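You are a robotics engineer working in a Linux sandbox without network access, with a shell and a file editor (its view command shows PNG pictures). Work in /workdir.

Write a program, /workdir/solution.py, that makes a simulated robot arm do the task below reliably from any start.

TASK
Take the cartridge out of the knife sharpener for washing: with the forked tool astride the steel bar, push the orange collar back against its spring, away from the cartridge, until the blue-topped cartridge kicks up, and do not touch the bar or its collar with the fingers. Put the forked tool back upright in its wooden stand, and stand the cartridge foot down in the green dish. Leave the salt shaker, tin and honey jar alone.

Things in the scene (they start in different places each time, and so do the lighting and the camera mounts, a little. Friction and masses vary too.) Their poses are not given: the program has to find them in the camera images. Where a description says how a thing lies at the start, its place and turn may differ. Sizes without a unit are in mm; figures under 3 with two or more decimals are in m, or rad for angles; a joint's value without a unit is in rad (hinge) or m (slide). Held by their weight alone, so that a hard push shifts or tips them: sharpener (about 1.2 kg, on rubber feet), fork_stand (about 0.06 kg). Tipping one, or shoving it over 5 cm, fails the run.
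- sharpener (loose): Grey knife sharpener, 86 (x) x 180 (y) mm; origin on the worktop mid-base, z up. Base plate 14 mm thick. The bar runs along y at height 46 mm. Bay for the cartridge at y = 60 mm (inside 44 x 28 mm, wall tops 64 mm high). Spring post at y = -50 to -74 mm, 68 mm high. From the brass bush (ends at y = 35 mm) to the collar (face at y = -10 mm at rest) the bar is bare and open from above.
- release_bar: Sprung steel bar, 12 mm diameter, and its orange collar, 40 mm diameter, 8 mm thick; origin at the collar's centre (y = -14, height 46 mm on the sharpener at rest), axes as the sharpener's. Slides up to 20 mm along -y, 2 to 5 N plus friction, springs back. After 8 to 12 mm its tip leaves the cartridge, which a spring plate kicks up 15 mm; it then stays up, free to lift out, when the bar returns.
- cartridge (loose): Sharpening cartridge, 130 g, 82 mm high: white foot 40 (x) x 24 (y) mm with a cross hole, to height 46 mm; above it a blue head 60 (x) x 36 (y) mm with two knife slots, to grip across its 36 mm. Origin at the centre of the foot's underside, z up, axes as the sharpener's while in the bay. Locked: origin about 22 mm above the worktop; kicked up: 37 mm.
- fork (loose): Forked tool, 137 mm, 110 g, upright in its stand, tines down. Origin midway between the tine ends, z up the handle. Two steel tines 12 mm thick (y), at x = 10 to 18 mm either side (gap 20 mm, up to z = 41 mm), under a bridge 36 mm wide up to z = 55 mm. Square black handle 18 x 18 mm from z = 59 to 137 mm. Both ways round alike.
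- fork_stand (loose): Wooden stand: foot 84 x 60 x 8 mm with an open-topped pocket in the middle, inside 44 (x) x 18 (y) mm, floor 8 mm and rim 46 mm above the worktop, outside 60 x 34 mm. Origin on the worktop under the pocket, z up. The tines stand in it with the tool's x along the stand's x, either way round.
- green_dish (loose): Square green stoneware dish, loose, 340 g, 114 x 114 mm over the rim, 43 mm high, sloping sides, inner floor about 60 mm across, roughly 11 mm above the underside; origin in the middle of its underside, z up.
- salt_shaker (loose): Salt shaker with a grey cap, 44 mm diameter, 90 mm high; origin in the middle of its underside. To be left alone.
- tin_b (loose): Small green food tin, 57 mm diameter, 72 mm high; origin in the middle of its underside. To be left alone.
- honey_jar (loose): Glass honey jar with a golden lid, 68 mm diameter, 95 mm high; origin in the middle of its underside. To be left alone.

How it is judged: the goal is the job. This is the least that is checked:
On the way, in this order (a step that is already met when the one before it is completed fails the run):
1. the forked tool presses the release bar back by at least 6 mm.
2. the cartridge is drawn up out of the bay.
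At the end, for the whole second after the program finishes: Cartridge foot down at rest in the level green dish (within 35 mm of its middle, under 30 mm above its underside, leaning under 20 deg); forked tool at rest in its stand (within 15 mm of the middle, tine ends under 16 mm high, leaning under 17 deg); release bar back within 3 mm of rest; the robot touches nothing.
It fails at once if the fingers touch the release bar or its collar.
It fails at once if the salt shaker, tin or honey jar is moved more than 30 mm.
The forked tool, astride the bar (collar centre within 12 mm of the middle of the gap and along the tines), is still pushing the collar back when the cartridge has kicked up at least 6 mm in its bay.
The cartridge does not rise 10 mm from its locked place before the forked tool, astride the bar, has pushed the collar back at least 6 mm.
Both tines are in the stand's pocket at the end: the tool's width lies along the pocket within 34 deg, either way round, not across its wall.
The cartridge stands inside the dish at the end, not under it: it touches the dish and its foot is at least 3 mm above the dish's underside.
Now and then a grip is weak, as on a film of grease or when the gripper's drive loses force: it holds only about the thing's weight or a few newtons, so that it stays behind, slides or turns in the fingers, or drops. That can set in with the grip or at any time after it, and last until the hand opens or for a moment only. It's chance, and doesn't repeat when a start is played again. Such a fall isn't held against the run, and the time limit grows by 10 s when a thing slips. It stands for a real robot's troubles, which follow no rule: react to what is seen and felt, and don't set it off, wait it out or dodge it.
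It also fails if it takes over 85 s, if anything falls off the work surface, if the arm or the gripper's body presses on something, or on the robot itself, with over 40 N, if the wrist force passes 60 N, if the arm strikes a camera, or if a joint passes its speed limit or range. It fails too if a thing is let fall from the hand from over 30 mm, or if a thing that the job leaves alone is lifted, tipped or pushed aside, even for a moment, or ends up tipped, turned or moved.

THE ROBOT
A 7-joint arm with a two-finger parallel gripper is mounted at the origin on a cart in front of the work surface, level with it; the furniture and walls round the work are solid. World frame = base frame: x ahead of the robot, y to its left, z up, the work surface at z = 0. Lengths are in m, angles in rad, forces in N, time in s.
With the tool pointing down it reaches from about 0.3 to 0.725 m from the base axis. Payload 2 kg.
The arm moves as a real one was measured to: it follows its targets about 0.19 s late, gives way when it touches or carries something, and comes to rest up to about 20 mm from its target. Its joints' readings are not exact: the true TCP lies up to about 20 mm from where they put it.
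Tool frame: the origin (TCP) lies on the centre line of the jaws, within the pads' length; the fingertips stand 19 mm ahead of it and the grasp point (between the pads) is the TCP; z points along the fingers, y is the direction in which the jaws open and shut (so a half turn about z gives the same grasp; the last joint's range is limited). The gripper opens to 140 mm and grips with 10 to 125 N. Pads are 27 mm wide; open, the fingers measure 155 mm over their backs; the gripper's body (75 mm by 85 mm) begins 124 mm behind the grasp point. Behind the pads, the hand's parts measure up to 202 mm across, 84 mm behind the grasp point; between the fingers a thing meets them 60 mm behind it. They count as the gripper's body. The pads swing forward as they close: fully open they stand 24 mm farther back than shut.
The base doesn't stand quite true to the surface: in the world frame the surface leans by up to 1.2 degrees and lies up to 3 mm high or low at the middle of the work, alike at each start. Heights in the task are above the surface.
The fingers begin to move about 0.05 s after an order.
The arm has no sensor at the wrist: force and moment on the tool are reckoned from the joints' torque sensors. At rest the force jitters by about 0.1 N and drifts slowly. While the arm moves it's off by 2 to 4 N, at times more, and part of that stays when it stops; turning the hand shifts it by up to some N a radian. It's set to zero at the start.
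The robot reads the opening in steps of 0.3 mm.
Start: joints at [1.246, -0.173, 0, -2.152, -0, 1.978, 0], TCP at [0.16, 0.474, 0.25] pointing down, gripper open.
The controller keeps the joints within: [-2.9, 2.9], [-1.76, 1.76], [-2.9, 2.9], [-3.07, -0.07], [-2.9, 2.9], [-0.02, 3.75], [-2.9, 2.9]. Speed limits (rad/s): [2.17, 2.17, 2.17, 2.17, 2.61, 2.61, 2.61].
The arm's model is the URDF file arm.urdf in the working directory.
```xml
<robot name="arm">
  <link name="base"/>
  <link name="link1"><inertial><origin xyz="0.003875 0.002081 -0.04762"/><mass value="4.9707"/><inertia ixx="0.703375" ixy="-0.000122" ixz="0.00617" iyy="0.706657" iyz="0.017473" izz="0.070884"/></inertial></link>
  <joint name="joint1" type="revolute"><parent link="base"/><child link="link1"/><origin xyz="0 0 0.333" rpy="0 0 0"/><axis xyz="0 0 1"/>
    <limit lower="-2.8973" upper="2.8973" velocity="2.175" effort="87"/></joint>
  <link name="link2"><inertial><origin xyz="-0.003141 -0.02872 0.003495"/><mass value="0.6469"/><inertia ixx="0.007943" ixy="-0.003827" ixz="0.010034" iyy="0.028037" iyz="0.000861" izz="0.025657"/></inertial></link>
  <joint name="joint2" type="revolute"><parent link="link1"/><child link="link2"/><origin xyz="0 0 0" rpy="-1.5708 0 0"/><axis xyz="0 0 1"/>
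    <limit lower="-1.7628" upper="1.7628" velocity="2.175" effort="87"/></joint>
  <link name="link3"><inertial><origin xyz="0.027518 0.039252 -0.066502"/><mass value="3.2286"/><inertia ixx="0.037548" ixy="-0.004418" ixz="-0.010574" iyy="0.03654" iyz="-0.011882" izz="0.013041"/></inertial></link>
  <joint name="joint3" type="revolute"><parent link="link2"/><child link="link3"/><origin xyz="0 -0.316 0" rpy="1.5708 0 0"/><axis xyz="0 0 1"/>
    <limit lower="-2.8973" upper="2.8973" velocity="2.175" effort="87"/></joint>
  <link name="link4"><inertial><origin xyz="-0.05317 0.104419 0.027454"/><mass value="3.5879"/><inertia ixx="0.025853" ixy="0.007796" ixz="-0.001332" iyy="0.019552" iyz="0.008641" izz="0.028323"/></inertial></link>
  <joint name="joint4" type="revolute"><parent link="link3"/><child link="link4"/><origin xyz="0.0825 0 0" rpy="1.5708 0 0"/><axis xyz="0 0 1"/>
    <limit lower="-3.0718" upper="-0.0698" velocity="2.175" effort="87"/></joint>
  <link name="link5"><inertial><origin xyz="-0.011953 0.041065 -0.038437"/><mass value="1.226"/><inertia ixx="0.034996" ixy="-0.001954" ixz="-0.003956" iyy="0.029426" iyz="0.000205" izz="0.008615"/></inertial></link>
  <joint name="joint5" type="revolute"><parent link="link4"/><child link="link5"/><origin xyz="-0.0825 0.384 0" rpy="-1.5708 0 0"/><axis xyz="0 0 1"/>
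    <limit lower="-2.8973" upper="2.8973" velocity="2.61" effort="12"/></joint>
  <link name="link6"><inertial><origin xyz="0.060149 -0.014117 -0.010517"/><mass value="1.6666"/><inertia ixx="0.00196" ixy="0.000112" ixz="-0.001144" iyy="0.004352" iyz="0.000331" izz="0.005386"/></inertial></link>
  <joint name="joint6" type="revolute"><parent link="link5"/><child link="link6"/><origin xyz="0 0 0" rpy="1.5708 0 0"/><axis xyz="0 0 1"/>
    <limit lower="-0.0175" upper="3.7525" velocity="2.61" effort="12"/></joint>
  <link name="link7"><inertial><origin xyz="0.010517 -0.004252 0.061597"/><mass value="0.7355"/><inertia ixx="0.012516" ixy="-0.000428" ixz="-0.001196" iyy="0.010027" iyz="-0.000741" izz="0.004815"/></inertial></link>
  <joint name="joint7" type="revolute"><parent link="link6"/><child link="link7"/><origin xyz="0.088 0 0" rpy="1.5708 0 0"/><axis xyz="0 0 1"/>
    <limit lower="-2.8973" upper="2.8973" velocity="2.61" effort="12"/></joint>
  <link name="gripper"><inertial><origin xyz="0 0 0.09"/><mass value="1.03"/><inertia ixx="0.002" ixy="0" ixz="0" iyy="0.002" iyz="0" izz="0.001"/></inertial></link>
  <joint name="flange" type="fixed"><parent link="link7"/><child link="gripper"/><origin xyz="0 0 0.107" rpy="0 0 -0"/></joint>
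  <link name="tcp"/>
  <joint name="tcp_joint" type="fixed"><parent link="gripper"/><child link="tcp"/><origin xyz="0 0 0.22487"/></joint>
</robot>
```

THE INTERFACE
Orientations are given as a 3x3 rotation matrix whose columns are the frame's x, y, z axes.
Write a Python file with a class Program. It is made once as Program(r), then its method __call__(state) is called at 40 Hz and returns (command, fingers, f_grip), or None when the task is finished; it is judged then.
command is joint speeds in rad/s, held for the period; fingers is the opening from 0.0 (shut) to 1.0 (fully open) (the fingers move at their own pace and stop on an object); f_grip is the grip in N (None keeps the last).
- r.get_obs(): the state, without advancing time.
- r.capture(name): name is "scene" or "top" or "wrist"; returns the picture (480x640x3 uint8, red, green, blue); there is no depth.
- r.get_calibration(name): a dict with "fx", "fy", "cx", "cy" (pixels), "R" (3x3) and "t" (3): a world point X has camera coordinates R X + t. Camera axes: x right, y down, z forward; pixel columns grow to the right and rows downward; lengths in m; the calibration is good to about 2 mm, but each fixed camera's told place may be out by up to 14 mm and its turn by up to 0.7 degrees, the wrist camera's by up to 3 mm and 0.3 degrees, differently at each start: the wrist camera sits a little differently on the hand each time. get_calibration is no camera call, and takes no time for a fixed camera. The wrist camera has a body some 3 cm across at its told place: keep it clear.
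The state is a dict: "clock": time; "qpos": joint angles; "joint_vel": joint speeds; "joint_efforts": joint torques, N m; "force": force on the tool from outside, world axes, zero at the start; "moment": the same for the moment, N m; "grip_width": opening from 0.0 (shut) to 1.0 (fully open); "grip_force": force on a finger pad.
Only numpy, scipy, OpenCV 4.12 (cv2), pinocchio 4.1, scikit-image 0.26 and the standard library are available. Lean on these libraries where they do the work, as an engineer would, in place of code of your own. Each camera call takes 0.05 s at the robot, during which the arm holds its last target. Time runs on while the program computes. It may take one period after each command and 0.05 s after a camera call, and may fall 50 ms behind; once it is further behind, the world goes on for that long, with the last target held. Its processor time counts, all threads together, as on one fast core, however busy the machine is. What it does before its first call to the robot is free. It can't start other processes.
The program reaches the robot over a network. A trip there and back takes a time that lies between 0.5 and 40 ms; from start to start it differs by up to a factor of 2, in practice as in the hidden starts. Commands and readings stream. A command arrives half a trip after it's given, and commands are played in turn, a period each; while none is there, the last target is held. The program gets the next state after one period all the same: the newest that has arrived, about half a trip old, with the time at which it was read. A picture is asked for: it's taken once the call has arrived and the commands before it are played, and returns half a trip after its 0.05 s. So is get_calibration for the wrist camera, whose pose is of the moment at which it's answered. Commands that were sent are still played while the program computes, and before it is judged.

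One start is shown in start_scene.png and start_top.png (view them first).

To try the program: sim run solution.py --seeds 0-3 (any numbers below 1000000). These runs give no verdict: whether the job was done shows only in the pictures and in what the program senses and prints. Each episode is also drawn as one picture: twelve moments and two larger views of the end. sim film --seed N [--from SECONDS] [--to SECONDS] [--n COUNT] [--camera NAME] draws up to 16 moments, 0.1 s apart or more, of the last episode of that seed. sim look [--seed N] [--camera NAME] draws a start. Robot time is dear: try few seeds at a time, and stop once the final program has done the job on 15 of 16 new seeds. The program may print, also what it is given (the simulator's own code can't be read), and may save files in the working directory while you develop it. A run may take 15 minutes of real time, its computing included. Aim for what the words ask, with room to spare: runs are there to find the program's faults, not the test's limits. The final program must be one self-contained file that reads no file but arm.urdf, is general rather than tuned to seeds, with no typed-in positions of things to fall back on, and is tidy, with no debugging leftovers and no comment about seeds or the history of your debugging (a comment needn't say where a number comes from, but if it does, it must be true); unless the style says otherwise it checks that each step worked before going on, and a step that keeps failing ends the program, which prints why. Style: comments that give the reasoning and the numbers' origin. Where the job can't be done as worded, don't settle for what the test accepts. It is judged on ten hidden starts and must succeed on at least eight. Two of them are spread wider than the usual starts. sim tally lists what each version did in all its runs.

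```bash
cd /workdir; ls -la; sim --help; nproc; python3 -V
```

View /workdir/start_scene.png

View /workdir/start_top.png

```text
total 920
drwxr-xr-x  3 agent agent   4096 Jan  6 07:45 .
drwxr-xr-x 23 root  root    4096 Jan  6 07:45 ..
-rw-r--r--  1 agent agent   3564 Jan  1  1970 arm.urdf
drwxr-xr-x  2 agent agent   4096 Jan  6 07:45 pics
-rw-r--r--  1 agent agent 406608 Jan  1  1970 start_scene.png
-rw-r--r--  1 agent agent 514582 Jan  1  1970 start_top.png
usage: sim [-h] {run,look,film,tally} ...

positional arguments:
  {run,look,film,tally}

options:
  -h, --help            show this help message and exit
4
Python 3.13.15
```

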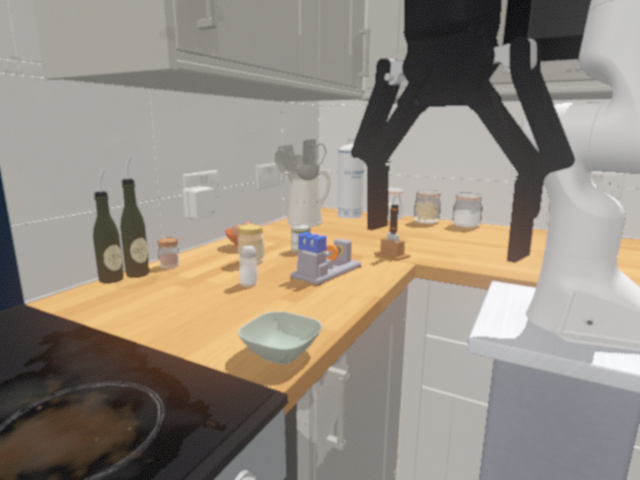

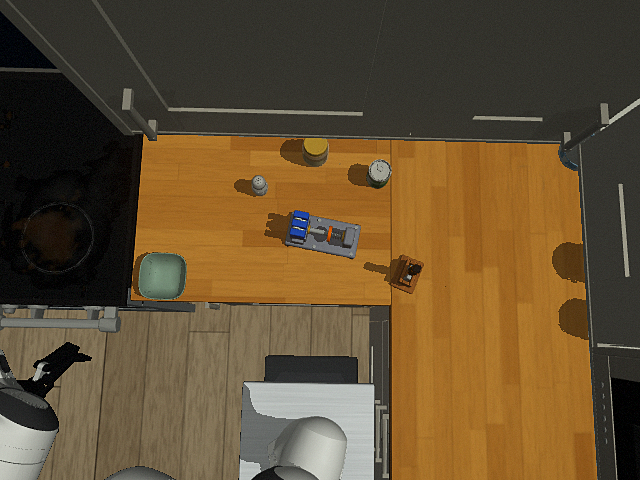

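```bash
cd /workdir; for c in run look film tally; do sim $c --help; done; cat arm.urdf | head -5; ls pics; python3 -c "import matplotlib, mujoco"; pip list 2>/dev/null
```

```text
usage: sim run [-h] [--seeds SEEDS] [--film] program

positional arguments:
  program

options:
  -h, --help     show this help message and exit
  --seeds SEEDS
  --film
usage: sim look [-h] [--seed SEED] [--camera CAMERA]

options:
  -h, --help       show this help message and exit
  --seed SEED
  --camera CAMERA
usage: sim film [-h] [--seed SEED] [--from START] [--to STOP] [--n N]
                [--camera CAMERA]

options:
  -h, --help       show this help message and exit
  --seed SEED
  --from START
  --to STOP
  --n N
  --camera CAMERA
usage: sim tally [-h] [program]

positional arguments:
  program

options:
  -h, --help  show this help message and exit
<robot name="arm">
  <link name="base"/>
  <link name="link1"><inertial><origin xyz="0.003875 0.002081 -0.04762"/><mass value="4.9707"/><inertia ixx="0.703375" ixy="-0.000122" ixz="0.00617" iyy="0.706657" iyz="0.017473" izz="0.070884"/></inertial></link>
  <joint name="joint1" type="revolute"><parent link="base"/><child link="link1"/><origin xyz="0 0 0.333" rpy="0 0 0"/><axis xyz="0 0 1"/>
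    <limit lower="-2.8973" upper="2.8973" velocity="2.175" effort="87"/></joint>
Traceback (most recent call last):
  File "<string>", line 1, in <module>
    import matplotlib, mujoco
ModuleNotFoundError: No module named 'matplotlib'
```

```bash
cd /workdir; for s in 1 2 3 4 5 6; do sim look --seed $s --camera top; done; sim look --seed 1 --camera wrist;  sim look --seed 1; ls pics
```

```text
picture: /workdir/pics/look_1.png
picture: /workdir/pics/look_2.png
picture: /workdir/pics/look_3.png
picture: /workdir/pics/look_4.png
picture: /workdir/pics/look_5.png
picture: /workdir/pics/look_6.png
picture: /workdir/pics/look_7.png
picture: /workdir/pics/look_8.png
look_1.png
look_2.png
look_3.png
look_4.png
look_5.png
look_6.png
look_7.png
look_8.png
```

```bash
cd /workdir; python3 -c "
import cv2,numpy as np
I=[cv2.imread(f'pics/look_{i}.png') for i in range(1,9)]
print([i.shape for i in I])
cv2.imwrite('m.png',np.vstack([np.hstack(I[0:3]),np.hstack(I[3:6])]))
"
```

View /workdir/m.png

View /workdir/pics/look_7.png

View /workdir/pics/look_8.png

```text
[(480, 640, 3), (480, 640, 3), (480, 640, 3), (480, 640, 3), (480, 640, 3), (480, 640, 3), (480, 640, 3), (480, 640, 3)]
```

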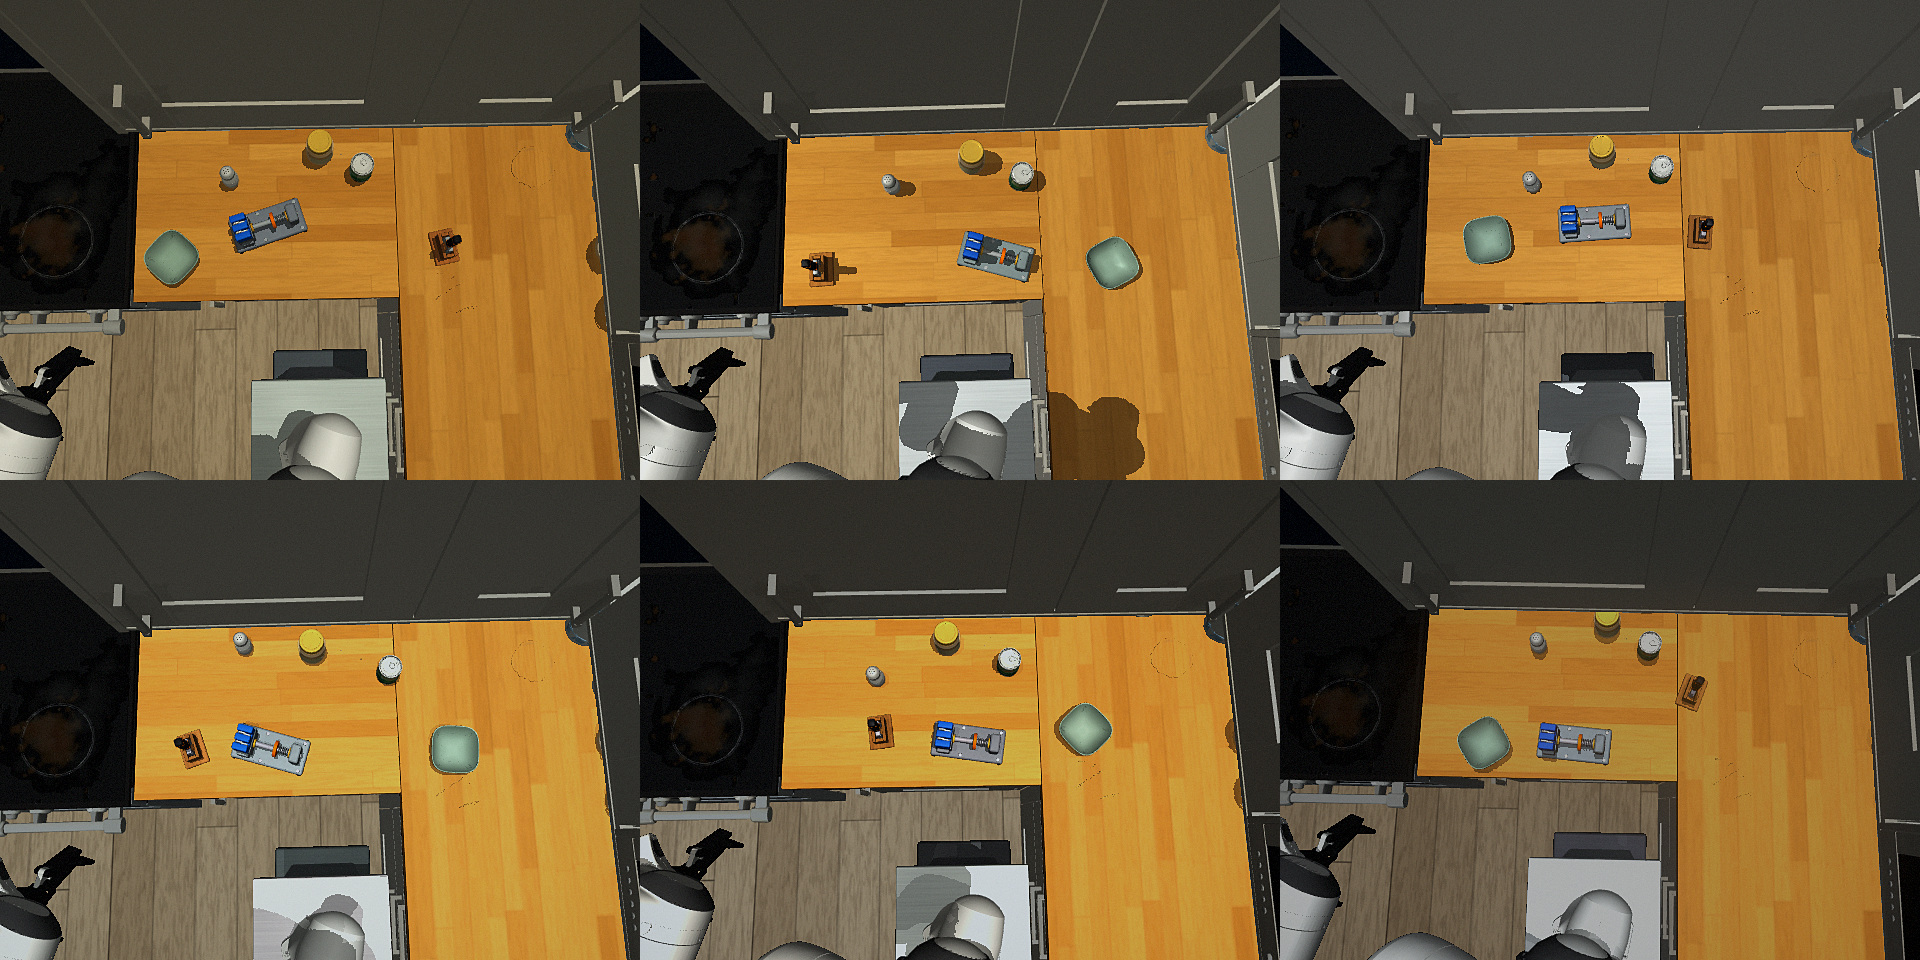

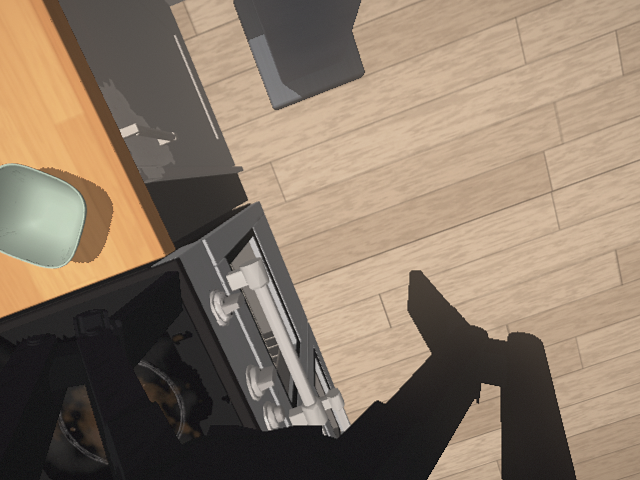

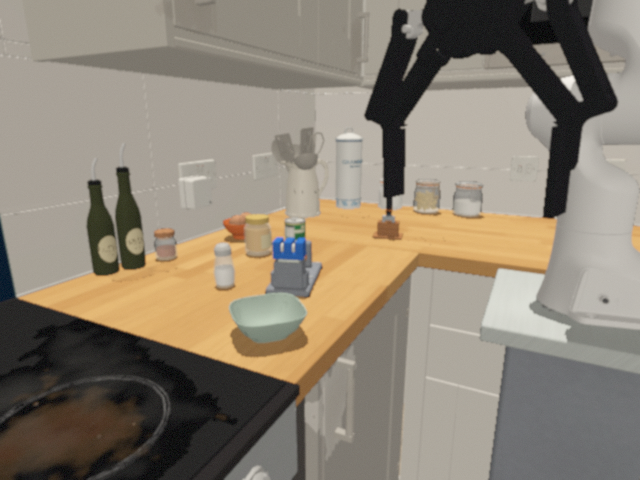

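```bash
cd /workdir; mkdir -p d; cat > p0.py <<'E'
import numpy as np, pinocchio as pin, pickle, time, os, sys
np.set_printoptions(precision=4,suppress=True)
class Program:
    def __init__(s,r):
        s.r=r; s.m=pin.buildModelFromUrdf('arm.urdf'); s.d=s.m.createData(); s.n=0
        print(os.getcwd())
    def __call__(s,st):
        if s.n==0:
            print(st)
            pin.framesForwardKinematics(s.m,s.d,np.array(st['qpos'])); T=s.d.oMf[s.m.getFrameId('tcp')].homogeneous
            print(T)
            D={}
            for c in ['scene','top','wrist']:
                k=s.r.get_calibration(c); R=np.array(k['R']); t=np.array(k['t']); print(c,k,'pos',-R.T@t)
                D[c]=(s.r.capture(c),k)
            C=np.eye(4);C[:3,:3]=R.T;C[:3,3]=-R.T@t
            print(np.linalg.inv(T)@C)
            pickle.dump(D,open('d/p0_%d.pkl'%(time.time()*1000),'wb'))
        s.n+=1
        print(st['clock'],st['qpos'],st['force'])
        if s.n>5: return None
        return np.zeros(7),1.0,None
E
sim run p0.py --seeds 1-2; ls d
```

```text
seed 1: ran (1.58 s)
  peaks (forces smoothed over 0.04 s; joint_speed as a share of its limit): {'wrist_N': 0.08, 'joint_speed': 0.0}
  printed:
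    /workdir
    {'clock': 0.0, 'qpos': array([ 1.246 , -0.1727, -0.0001, -2.151 ,  0.    ,  1.9785, -0.    ]), 'joint_vel': array([-0.001 ,  0.0003,  0.0017,  0.001 ,  0.0008,  0.0008,  0.0006]), 'joint_efforts': array([  0.1676, -25.7537,   0.1217,  23.8096,   0.7105,   2.5038,
             0.0774]), 'force': array([0., 0., 0.]), 'moment': array([ 0.004 , -0.0091,  0.0027]), 'grip_force': 0.0, 'grip_width': 1.0008}
    [[ 0.3192  0.9477  0.      0.1597]
     [ 0.9477 -0.3192  0.0002  0.4741]
     [ 0.0002 -0.     -1.      0.2502]
     [ 0.      0.      0.      1.    ]]
    scene {'fx': 427.8273246714503, 'fy': 427.8273246714503, 'cx': 314.36430486344597, 'cy': 240.70585582271121, 'R': array([[-0.8881, -0.4594, -0.0163],
           [-0.1097,  0.2461, -0.963 ],
           [ 0.4464, -0.8534, -0.269 ]]), 't': array([0.484 , 0.1003, 0.7618])} pos [0.1008 0.8479 0.3094]
    top {'fx': 552.9795052983995, 'fy': 552.9795052983995, 'cx': 326.506173317062, 'cy': 228.55640606045495, 'R': array([[-0.0188, -0.9998, -0.0041],
           [-0.9866,  0.0192, -0.1621],
           [ 0.1621,  0.001 , -0.9868]]), 't': array([0.0001, 0.4936, 1.2784])} pos [ 0.2797 -0.0106  1.3415]
    wrist {'fx': 346.3748671592987, 'fy': 346.3748671592987, 'cx': 317.73605156226915, 'cy': 238.69795119867746, 'R': array([[-0.948 ,  0.3182, -0.0007],
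           [ 0.3083,  0.9191,  0.2456],
           [ 0.0788,  0.2326, -0.9694]]), 't': array([-0.0116, -0.5171,  0.3386])} pos [0.1218 0.4002 0.4552]
    [[-0.0011  0.9694  0.2454 -0.0821]
     [-1.     -0.0012  0.0004 -0.0123]
     [ 0.0007 -0.2454  0.9694 -0.205 ]
     [ 0.      0.      0.      1.    ]]
    0.0 [ 1.246  -0.1727 -0.0001 -2.151   0.      1.9785 -0.    ] [0. 0. 0.]
    0.1833 [ 1.246  -0.1727 -0.0001 -2.151  -0.      1.9785 -0.    ] [-0.0168  0.0037  0.0654]
    0.2083 [ 1.246  -0.1727 -0.0001 -2.151  -0.      1.9785 -0.    ] [-0.0984 -0.0483  0.024 ]
    0.2333 [ 1.246  -0.1727 -0.0001 -2.151   0.      1.9785  0.    ] [-0.0493 -0.1105  0.0574]
    0.2583 [ 1.246  -0.1727 -0.0001 -2.151   0.      1.9785 -0.    ] [-0.1299  0.0419  0.0034]
    0.2833 [ 1.246  -0.1727 -0.0001 -2.151  -0.      1.9785 -0.    ] [-0.0099 -0.0048  0.0504]
seed 2: ran (1.58 s)
  peaks (forces smoothed over 0.04 s; joint_speed as a share of its limit): {'wrist_N': 0.08, 'joint_speed': 0.0}
  printed:
    /workdir
    {'clock': 0.0, 'qpos': array([ 1.246 , -0.1727, -0.0001, -2.151 , -0.    ,  1.9785,  0.    ]), 'joint_vel': array([ 0.0008,  0.0008,  0.0011, -0.0009,  0.0007,  0.0002,  0.0002]), 'joint_efforts': array([  0.1573, -25.8157,   0.0208,  23.7285,   0.6689,   2.4825,
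             0.0054]), 'force': array([0., 0., 0.]), 'moment': array([ 0.001 ,  0.0052, -0.0028]), 'grip_force': 0.0, 'grip_width': 1.0008}
    [[ 0.3192  0.9477  0.0001  0.1597]
     [ 0.9477 -0.3192  0.0002  0.4741]
     [ 0.0002 -0.     -1.      0.2502]
     [ 0.      0.      0.      1.    ]]
    scene {'fx': 427.8273246714503, 'fy': 427.8273246714503, 'cx': 314.36430486344597, 'cy': 240.70585582271121, 'R': array([[-0.8942, -0.4476, -0.0089],
           [-0.1161,  0.251 , -0.961 ],
           [ 0.4324, -0.8583, -0.2764]]), 't': array([0.4418, 0.1019, 0.7703])} pos [0.0739 0.8333 0.3148]
    top {'fx': 552.9795052983995, 'fy': 552.9795052983995, 'cx': 326.506173317062, 'cy': 228.55640606045495, 'R': array([[-0.0302, -0.9995, -0.0127],
           [-0.9823,  0.032 , -0.1847],
           [ 0.185 ,  0.0069, -0.9827]]), 't': array([0.0037, 0.5233, 1.305 ])} pos [ 0.2727 -0.0221  1.3792]
    wrist {'fx': 346.3748671592987, 'fy': 346.3748671592987, 'cx': 317.73605156226915, 'cy': 238.69795119867746, 'R': array([[-0.948 ,  0.3182, -0.0007],
           [ 0.3083,  0.9191,  0.2456],
           [ 0.0788,  0.2326, -0.9694]]), 't': array([-0.0116, -0.5171,  0.3386])} pos [0.1218 0.4002 0.4552]
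    [[-0.0011  0.9694  0.2454 -0.0821]
     [-1.     -0.0012  0.0004 -0.0123]
     [ 0.0007 -0.2454  0.9694 -0.205 ]
     [ 0.      0.      0.      1.    ]]
    0.0 [ 1.246  -0.1727 -0.0001 -2.151  -0.      1.9785  0.    ] [0. 0. 0.]
    0.1833 [ 1.246  -0.1727 -0.0001 -2.151   0.      1.9785 -0.    ] [-0.0333 -0.1704  0.0825]
    0.2083 [ 1.246  -0.1727 -0.0001 -2.151   0.      1.9785  0.    ] [-0.0054 -0.1405  0.0218]
    0.2333 [ 1.246  -0.1727 -0.0001 -2.151   0.      1.9785  0.    ] [-0.0199 -0.1303 -0.0544]
    0.2583 [ 1.246  -0.1727 -0.0001 -2.151   0.      1.9785  0.    ] [ 0.072  -0.1347 -0.0282]
    0.2833 [ 1.246  -0.1727 -0.0001 -2.151  -0.      1.9785 -0.    ] [-0.0632 -0.1098 -0.0947]
seed 1 drawn, picture: /workdir/pics/film_2_1.png
seed 2 drawn, picture: /workdir/pics/film_2_2.png
2 run
p0_1799221706085.pkl
p0_1799221706416.pkl
```

```bash
cd /workdir; cat > t.py <<'E'
import pickle,glob,numpy as np,cv2
np.set_printoptions(precision=3,suppress=True)
D=pickle.load(open(sorted(glob.glob('d/p0*'))[0],'rb'))
def ray(k,u,v):
    R=np.array(k['R']);t=np.array(k['t']);return -R.T@t,R.T@np.array([(u-k['cx'])/k['fx'],(v-k['cy'])/k['fy'],1])
def pl(k,u,v,z):
    o,d=ray(k,u,v);return o+d*(z-o[2])/d[2]
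k=D['top'][1]
for n,u,v,z in [('dish',171,257,.04),('sharp',268,225,.02),('stand',444,247,.01),('edge',260,300,0),('hob',135,200,0),('corner',398,297,0),('salt',227,174,.09),('honey',319,142,.095),('tin',362,164,.07)]: print(n,pl(k,u,v,z))
for z in [.35,.4,.45,.5]: print(z,pl(k,150,131,z),pl(k,560,124,z),pl(k,143,125,z))
ks=D['scene'][1]
o,d=ray(ks,172,44)
for z in [.35,.4,.45,.5]: print(o+d*(z-o[2])/d[2])
cv2.imwrite('m.png',cv2.resize(D['top'][0][120:310,120:480,::-1],None,fx=4,fy=4,interpolation=cv2.INTER_CUBIC))
E
python3 t.py
```

View /workdir/m.png

```text
dish [0.432 0.36  0.04 ]
sharp [0.508 0.132 0.02 ]
stand [ 0.448 -0.293  0.01 ]
edge [0.329 0.154 0.   ]
hob [0.581 0.465 0.   ]
corner [ 0.33  -0.178  0.   ]
salt [0.619 0.22  0.09 ]
honey [0.691 0.004 0.095]
tin [ 0.642 -0.097  0.07 ]
0.35 [0.634 0.318 0.35 ] [ 0.632 -0.45   0.35 ] [0.646 0.331 0.35 ]
0.4 [0.616 0.301 0.4  ] [ 0.615 -0.428  0.4  ] [0.628 0.314 0.4  ]
0.45 [0.599 0.284 0.45 ] [ 0.597 -0.406  0.45 ] [0.609 0.297 0.45 ]
0.5 [0.581 0.268 0.5  ] [ 0.579 -0.384  0.5  ] [0.591 0.279 0.5  ]
[0.28  0.663 0.35 ]
[0.501 0.436 0.4  ]
[0.723 0.209 0.45 ]
[ 0.944 -0.018  0.5  ]
```

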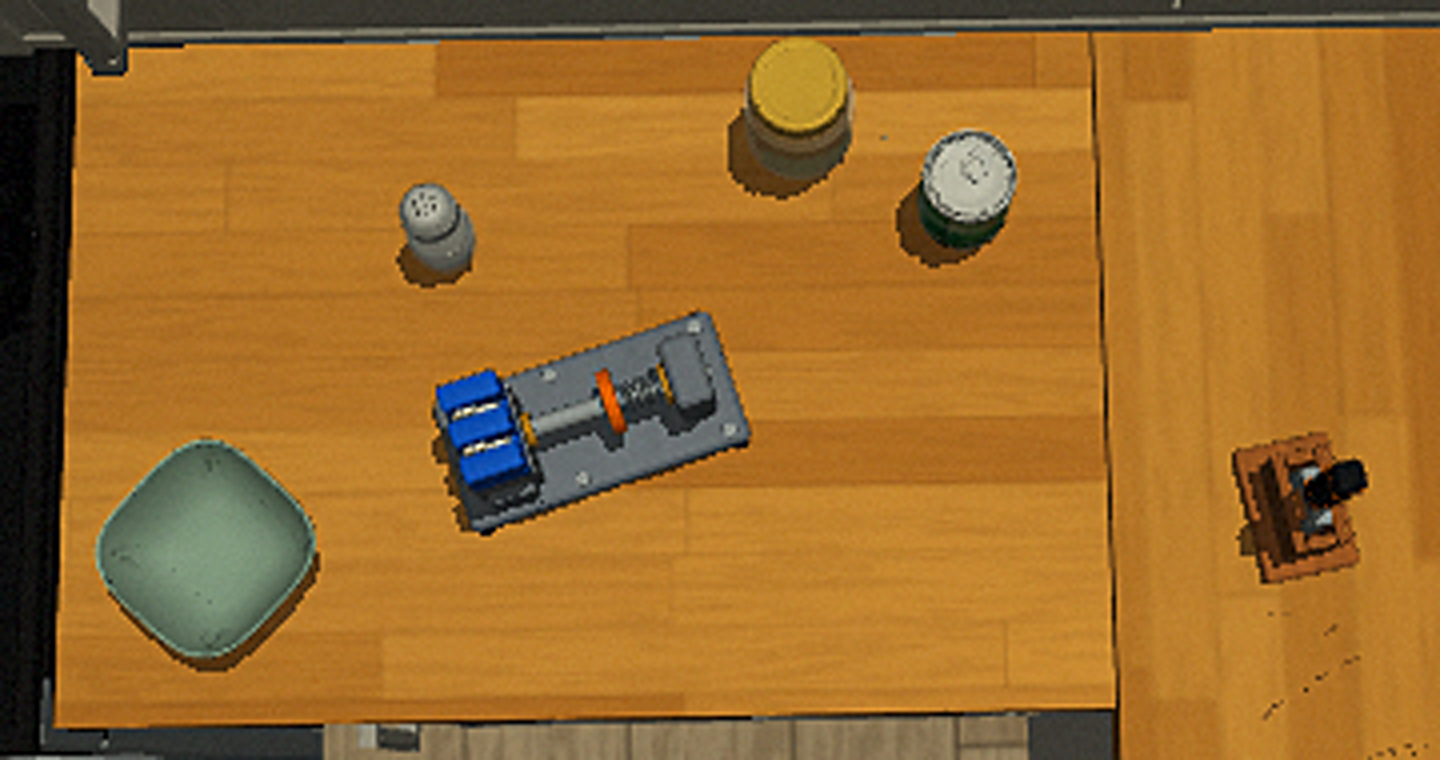

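```bash
cd /workdir; cat > p1.py <<'E'
import numpy as np, pinocchio as pin, pickle, time
from scipy.spatial.transform import Rotation as Rot
np.set_printoptions(precision=4,suppress=True,linewidth=200)
DT=.025
def HR(yaw,tilt): return Rot.from_euler('z',yaw).as_matrix()@Rot.from_euler('y',-tilt).as_matrix()@np.diag([1,-1,-1.])
class Program:
    def __init__(s,r):
        s.r=r; s.m=pin.buildModelFromUrdf('arm.urdf'); s.d=s.m.createData(); s.f=s.m.getFrameId('tcp'); s.g=s.run(); s.log=[]; s.ims=[]; s.w=1.; s.qc=None
    def fk(s,q):
        pin.framesForwardKinematics(s.m,s.d,q); return s.d.oMf[s.f].homogeneous.copy()
    def ik(s,p,R,q):
        q=q.copy()
        for i in range(50):
            T=s.fk(q); e=np.r_[p-T[:3,3],pin.log3(R@T[:3,:3].T)]
            J=pin.computeFrameJacobian(s.m,s.d,q,s.f,pin.LOCAL_WORLD_ALIGNED); P=np.linalg.pinv(J)
            n=np.zeros(7);n[2]=-q[2]
            dq=P@e+(np.eye(7)-P@J)@n*.5; q+=dq*min(1,.3/np.abs(dq).max())
        return q
    def __call__(s,st):
        s.st=st
        if s.qc is None: s.qc=np.array(st['qpos'])
        try: v=next(s.g)
        except StopIteration:
            pickle.dump((s.log,s.ims),open('d/p1.pkl','wb')); return None
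        s.log.append((st,s.qc.copy(),v)); s.qc=s.qc+v*DT
        return v,s.w,40
    def go(s,p,R,T,wait=1.):
        q0=s.qc.copy(); q1=s.ik(np.array(p),R,q0); n=int(T/DT)
        for i in range(1,n+1):
            u=i/n; yield (q0+(q1-q0)*(10*u**3-15*u**4+6*u**5)-s.qc)/DT
        for i in range(int(wait/DT)): yield np.zeros(7)
        print(round(s.st['clock'],2),'q',s.qc,'err',s.st['qpos']-s.qc,'dx',s.fk(s.st['qpos'])[:3,3]-p,'F',s.st['force'])
    def snap(s):
        s.ims.append((s.st,s.r.capture('wrist'),s.r.get_calibration('wrist'),s.r.capture('top'),s.r.get_calibration('top'),s.r.capture('scene'),s.r.get_calibration('scene')))
    def run(s):
        t=.26
        yield from s.go([.42,.36,.2],HR(0,t),2); s.snap()
        s.w=.5
        yield from s.go([.5,.15,.2],HR(.3,t),1.5); s.snap()
        yield from s.go([.5,.19,.15],HR(.3,t),1); s.snap()
        yield from s.go([.46,.13,.2],HR(.3,0),1); s.snap()
        yield from s.go([.448,-.293,.22],HR(.25,t),2); s.snap()
        yield from s.go([.448,-.293,.18],HR(.25,t),1); s.snap()
        s.w=0
        yield from s.go([.40,-.293,.2],HR(.25,t),1); s.snap()
        s.w=.13
        yield from s.go([.40,-.0,.2],HR(.25,t),1.5); s.snap()
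        # slow ramps
        for d in ([.03,0,0],[0,0,0],[0,.03,0],[0,0,0],[0,0,.03],[0,0,0]):
            yield from s.go(np.array([.40,0,.2])+d,HR(.25,t),2,.6)
E
sim run p1.py --seeds 1; python3 -c "
import pickle,cv2,numpy as np
L,I=pickle.load(open('d/p1.pkl','rb'))
W=[i[1][:,:,::-1] for i in I]+[I[5][5][:,:,::-1]]
cv2.imwrite('m.png',np.vstack([np.hstack(W[i:i+3]) for i in (0,3,6)]))"
```

View /workdir/m.png

```text
seed 1: ran (36.98 s)
  peaks (forces smoothed over 0.04 s; joint_speed as a share of its limit): {'wrist_N': 1.92, 'joint_speed': 0.46}
  printed:
    3.0 q [ 0.7901 -0.1253 -0.     -2.2974 -0.2572  2.3404  0.954 ] err [ 0.0076  0.0057 -0.0086  0.0142  0.0275 -0.0243 -0.0283] dx [-0.0037  0.0001 -0.0002] F [-5.49    1.4443 -1.0945]
    5.66 q [ 0.2904 -0.275  -0.     -2.481   0.0039  2.466  -0.0123] err [ 0.0091  0.0317 -0.0097  0.029  -0.0318 -0.0183  0.0302] dx [ 0.0048 -0.0032 -0.0044] F [-3.2956  0.5825  0.6136]
    7.81 q [ 0.3693 -0.1552  0.     -2.501  -0.0348  2.6049  0.0969] err [-0.0038  0.006  -0.0018  0.009   0.007  -0.0177 -0.0229] dx [-0.0008 -0.0029 -0.0017] F [-2.5762 -0.2279  0.2149]
    9.97 q [ 0.2754 -0.1989 -0.     -2.3112 -0.      2.1122 -0.0246] err [ 0.0075  0.0115 -0.0031 -0.0066 -0.0279  0.0265  0.0285] dx [ 0.0052 -0.0029 -0.0061] F [-2.7035  0.2511  0.217 ]
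    13.12 q [-0.6794 -0.1808 -0.     -2.2966  0.2692  2.2556 -1.0857] err [ 0.0125 -0.0066 -0.0092 -0.0095 -0.0276 -0.0083  0.0275] dx [-0.0071  0.0022 -0.0035] F [-3.7025  0.1254  0.1421]
    15.28 q [-0.6727 -0.1323  0.     -2.352   0.2943  2.357  -1.1174] err [ 0.0058  0.0077 -0.0059  0.0141 -0.0287 -0.0205  0.0282] dx [-0.0032 -0.0014 -0.0007] F [-4.6621  0.282  -0.736 ]
    17.43 q [-0.7431 -0.2668 -0.     -2.4346  0.2905  2.2908 -1.172 ] err [ 0.0141  0.0301 -0.0059  0.0195 -0.025   0.0145  0.0291] dx [ 0.0052 -0.0066 -0.0046] F [-4.1828 -0.0901 -0.2324]
    20.08 q [-0.0455 -0.6917  0.0002 -2.8099  0.1071  2.3646 -0.3625] err [-0.011   0.033   0.0112  0.0243  0.0308 -0.0164 -0.0299] dx [ 0.0017  0.004  -0.0025] F [-2.5712 -0.947  -0.722 ]
    22.81 q [-0.0403 -0.5758  0.     -2.732   0.1095  2.4028 -0.3621] err [-0.0151 -0.0088  0.0113 -0.0113  0.0284 -0.0085 -0.0302] dx [-0.0059  0.0018 -0.0033] F [-4.1373 -0.1324 -0.2745]
    25.38 q [-0.0454 -0.6917 -0.     -2.8099  0.1069  2.3646 -0.3624] err [-0.01    0.0393  0.0113  0.0174  0.031   0.0197 -0.03  ] dx [ 0.0086  0.0027 -0.003 ] F [-2.5689  0.1353 -0.4889]
    27.96 q [ 0.0431 -0.6926  0.     -2.8125  0.0761  2.3732 -0.2548] err [-0.0145  0.0387  0.0113  0.0196  0.0313  0.0111 -0.0328] dx [ 0.0068  0.002  -0.003 ] F [-3.5792 -0.846  -1.5008]
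    30.53 q [-0.0454 -0.6917 -0.     -2.8099  0.1069  2.3646 -0.3624] err [0.0104 0.0379 0.0036 0.017  0.0005 0.0196 0.0228] dx [ 0.0081  0.0042 -0.003 ] F [-4.0636  0.3083 -0.7791]
    33.11 q [-0.0488 -0.7273  0.     -2.7525  0.0992  2.2717 -0.3533] err [ 0.0105  0.0231  0.0035 -0.0071  0.0082  0.0332  0.0138] dx [ 0.0047  0.0054 -0.0076] F [-4.7413 -0.0152 -0.4293]
    35.68 q [-0.0454 -0.6917 -0.     -2.8099  0.1069  2.3646 -0.3624] err [ 0.0071  0.0055  0.0036  0.0123  0.0004 -0.0202  0.0222] dx [-0.0015  0.0044  0.0011] F [-3.8958  0.2086  0.7317]
seed 1 drawn, picture: /workdir/pics/film_3_1.png
1 run
```

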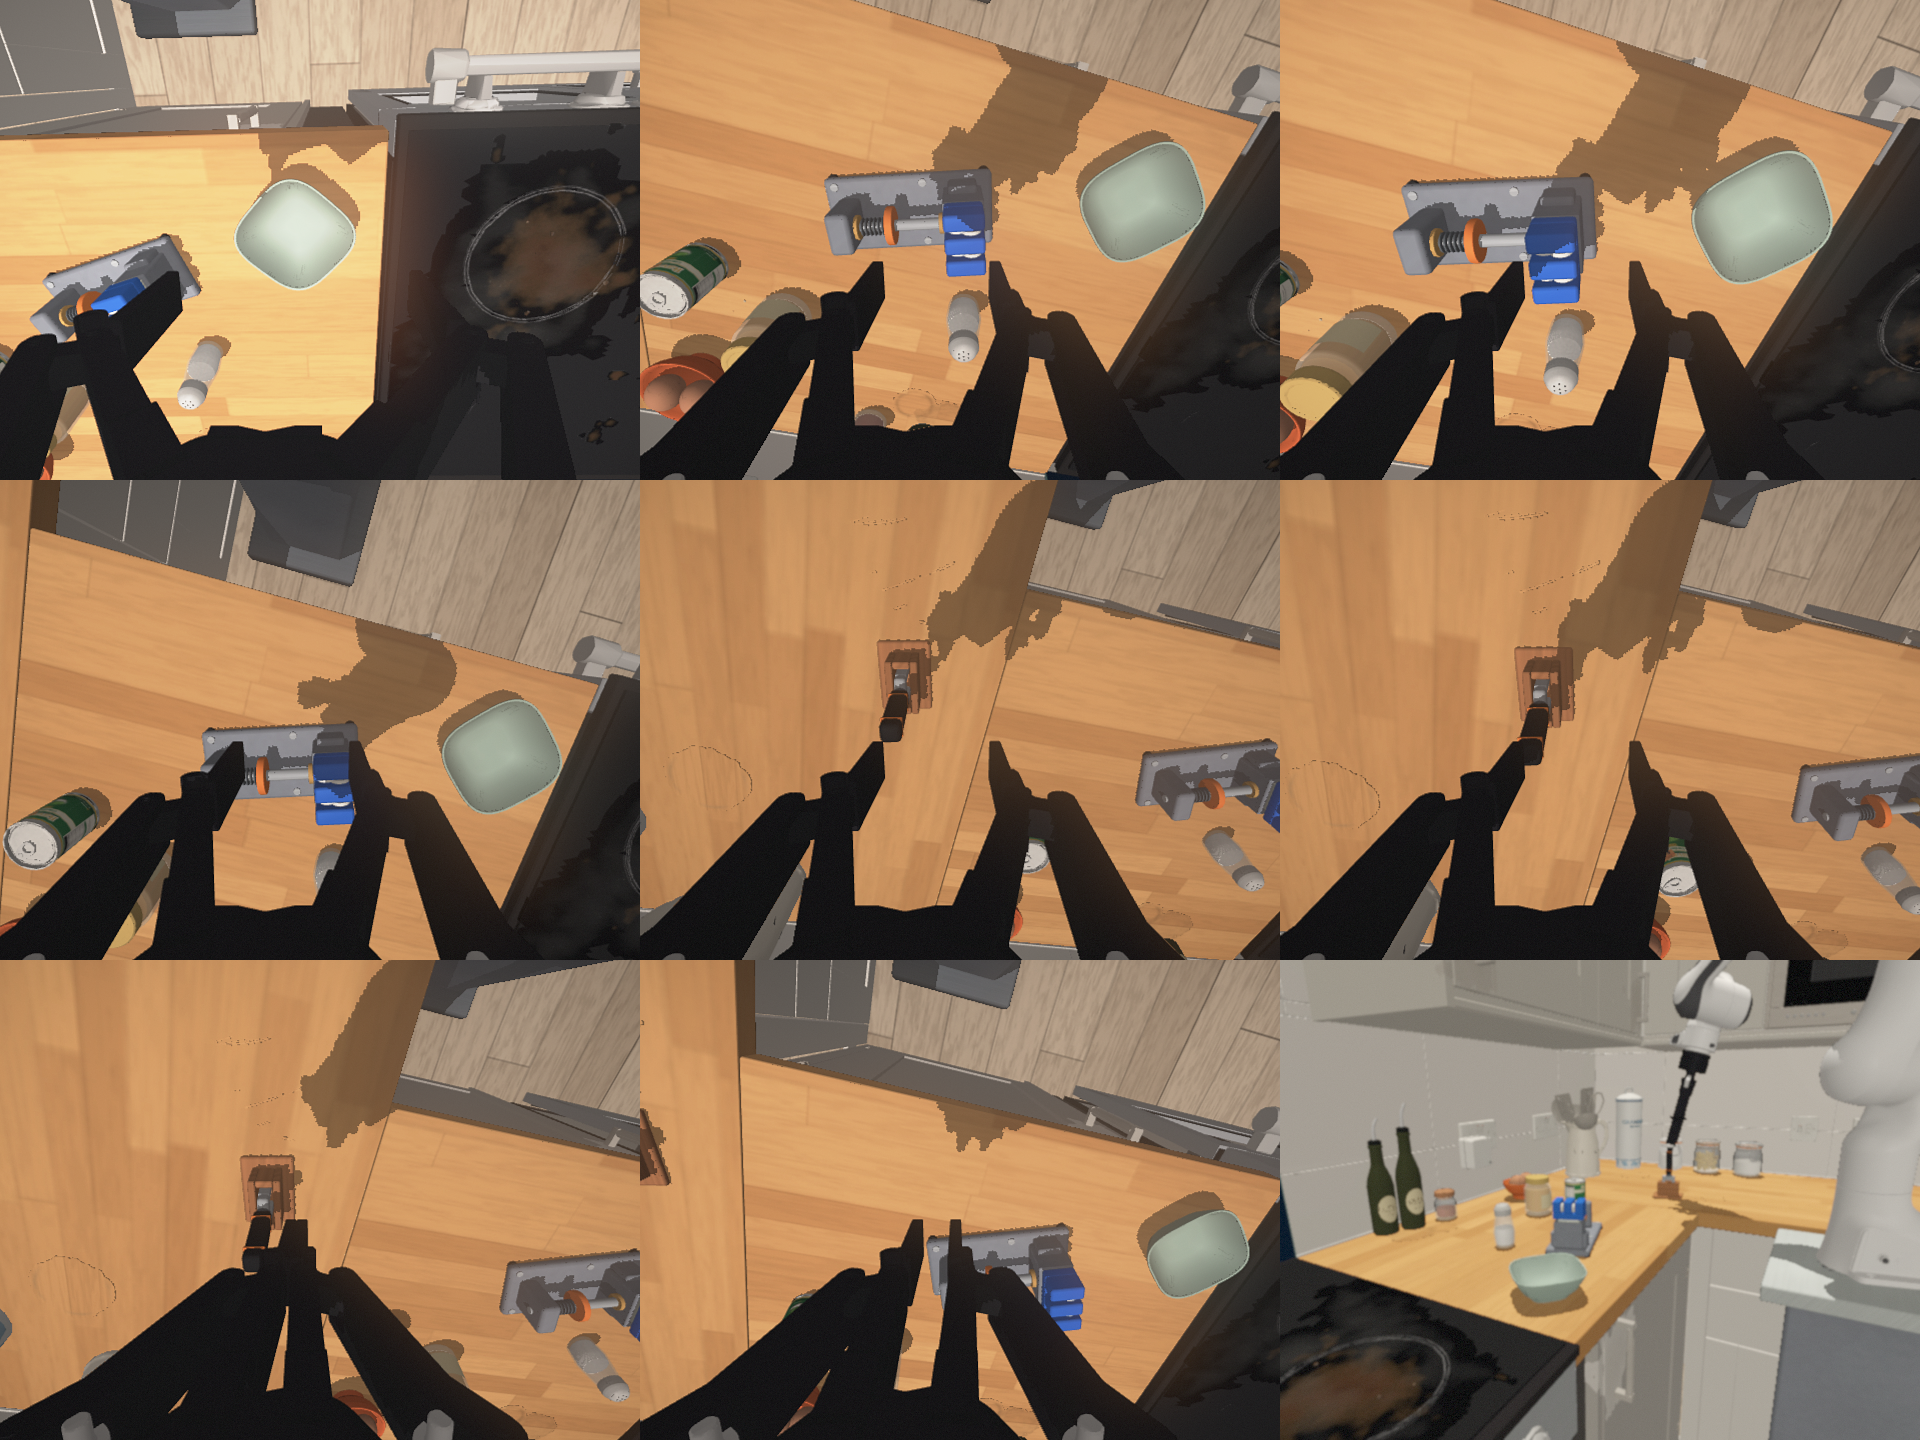

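```bash
cd /workdir; cat > plot.py <<'E'
import cv2,numpy as np
COL=[(255,0,0),(0,140,0),(0,0,255),(0,160,200),(200,0,200),(200,200,0),(0,0,0)]
def plot(t,panels,fn='m.png',W=1800,H=190):
    out=[]
    for name,Y in panels:
        Y=np.asarray(Y,float).reshape(len(t),-1); im=np.full((H,W,3),255,np.uint8); lo,hi=np.nanmin(Y),np.nanmax(Y); hi+=1e-9
        X=((t-t[0])/(t[-1]-t[0])*(W-1))
        for s in range(int(t[0])+1,int(t[-1])+1):
            x=int((s-t[0])/(t[-1]-t[0])*(W-1)); cv2.line(im,(x,0),(x,H),(230,230,230)); cv2.putText(im,str(s),(x,H-3),0,.35,(90,90,90))
        y0=int((hi)/(hi-lo)*(H-10)+5); cv2.line(im,(0,y0),(W,y0),(180,180,180))
        for j in range(Y.shape[1]): cv2.polylines(im,[np.c_[X,(hi-Y[:,j])/(hi-lo)*(H-10)+5].astype(np.int32)],False,COL[j%7],1,cv2.LINE_AA)
        cv2.putText(im,f'{name} [{lo:.4g},{hi:.4g}]',(5,15),0,.5,(0,0,0)); im[-1]=0; out.append(im)
    cv2.imwrite(fn,np.vstack(out))
E
cat > t.py <<'E'
import pickle,numpy as np,pinocchio as pin
from plot import plot
np.set_printoptions(precision=3,suppress=True,linewidth=200)
L,I=pickle.load(open('d/p1.pkl','rb'))
t=np.array([l[0]['clock'] for l in L]);q=np.array([l[0]['qpos'] for l in L]);qc=np.array([l[1] for l in L]);v=np.array([l[0]['joint_vel'] for l in L]);tau=np.array([l[0]['joint_efforts'] for l in L]);F=np.array([l[0]['force'] for l in L]);vc=np.array([l[2] for l in L])
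m=pin.buildModelFromUrdf('arm.urdf');d=m.createData();f=m.getFrameId('tcp')
g=np.array([pin.computeGeneralizedGravity(m,d,x).copy() for x in q])
plot(t,[(f'e{j}',np.c_[qc[:,j]-q[:,j],v[:,j]*.1]) for j in range(7)]+[('F',F),('tau-g',tau-g)])
print(np.unique(np.round(np.diff(t),3),return_counts=True))
E
python3 t.py
```

View /workdir/m.png

```text
(array([0.025, 0.175, 0.183]), array([1369,    4,    4]))
```

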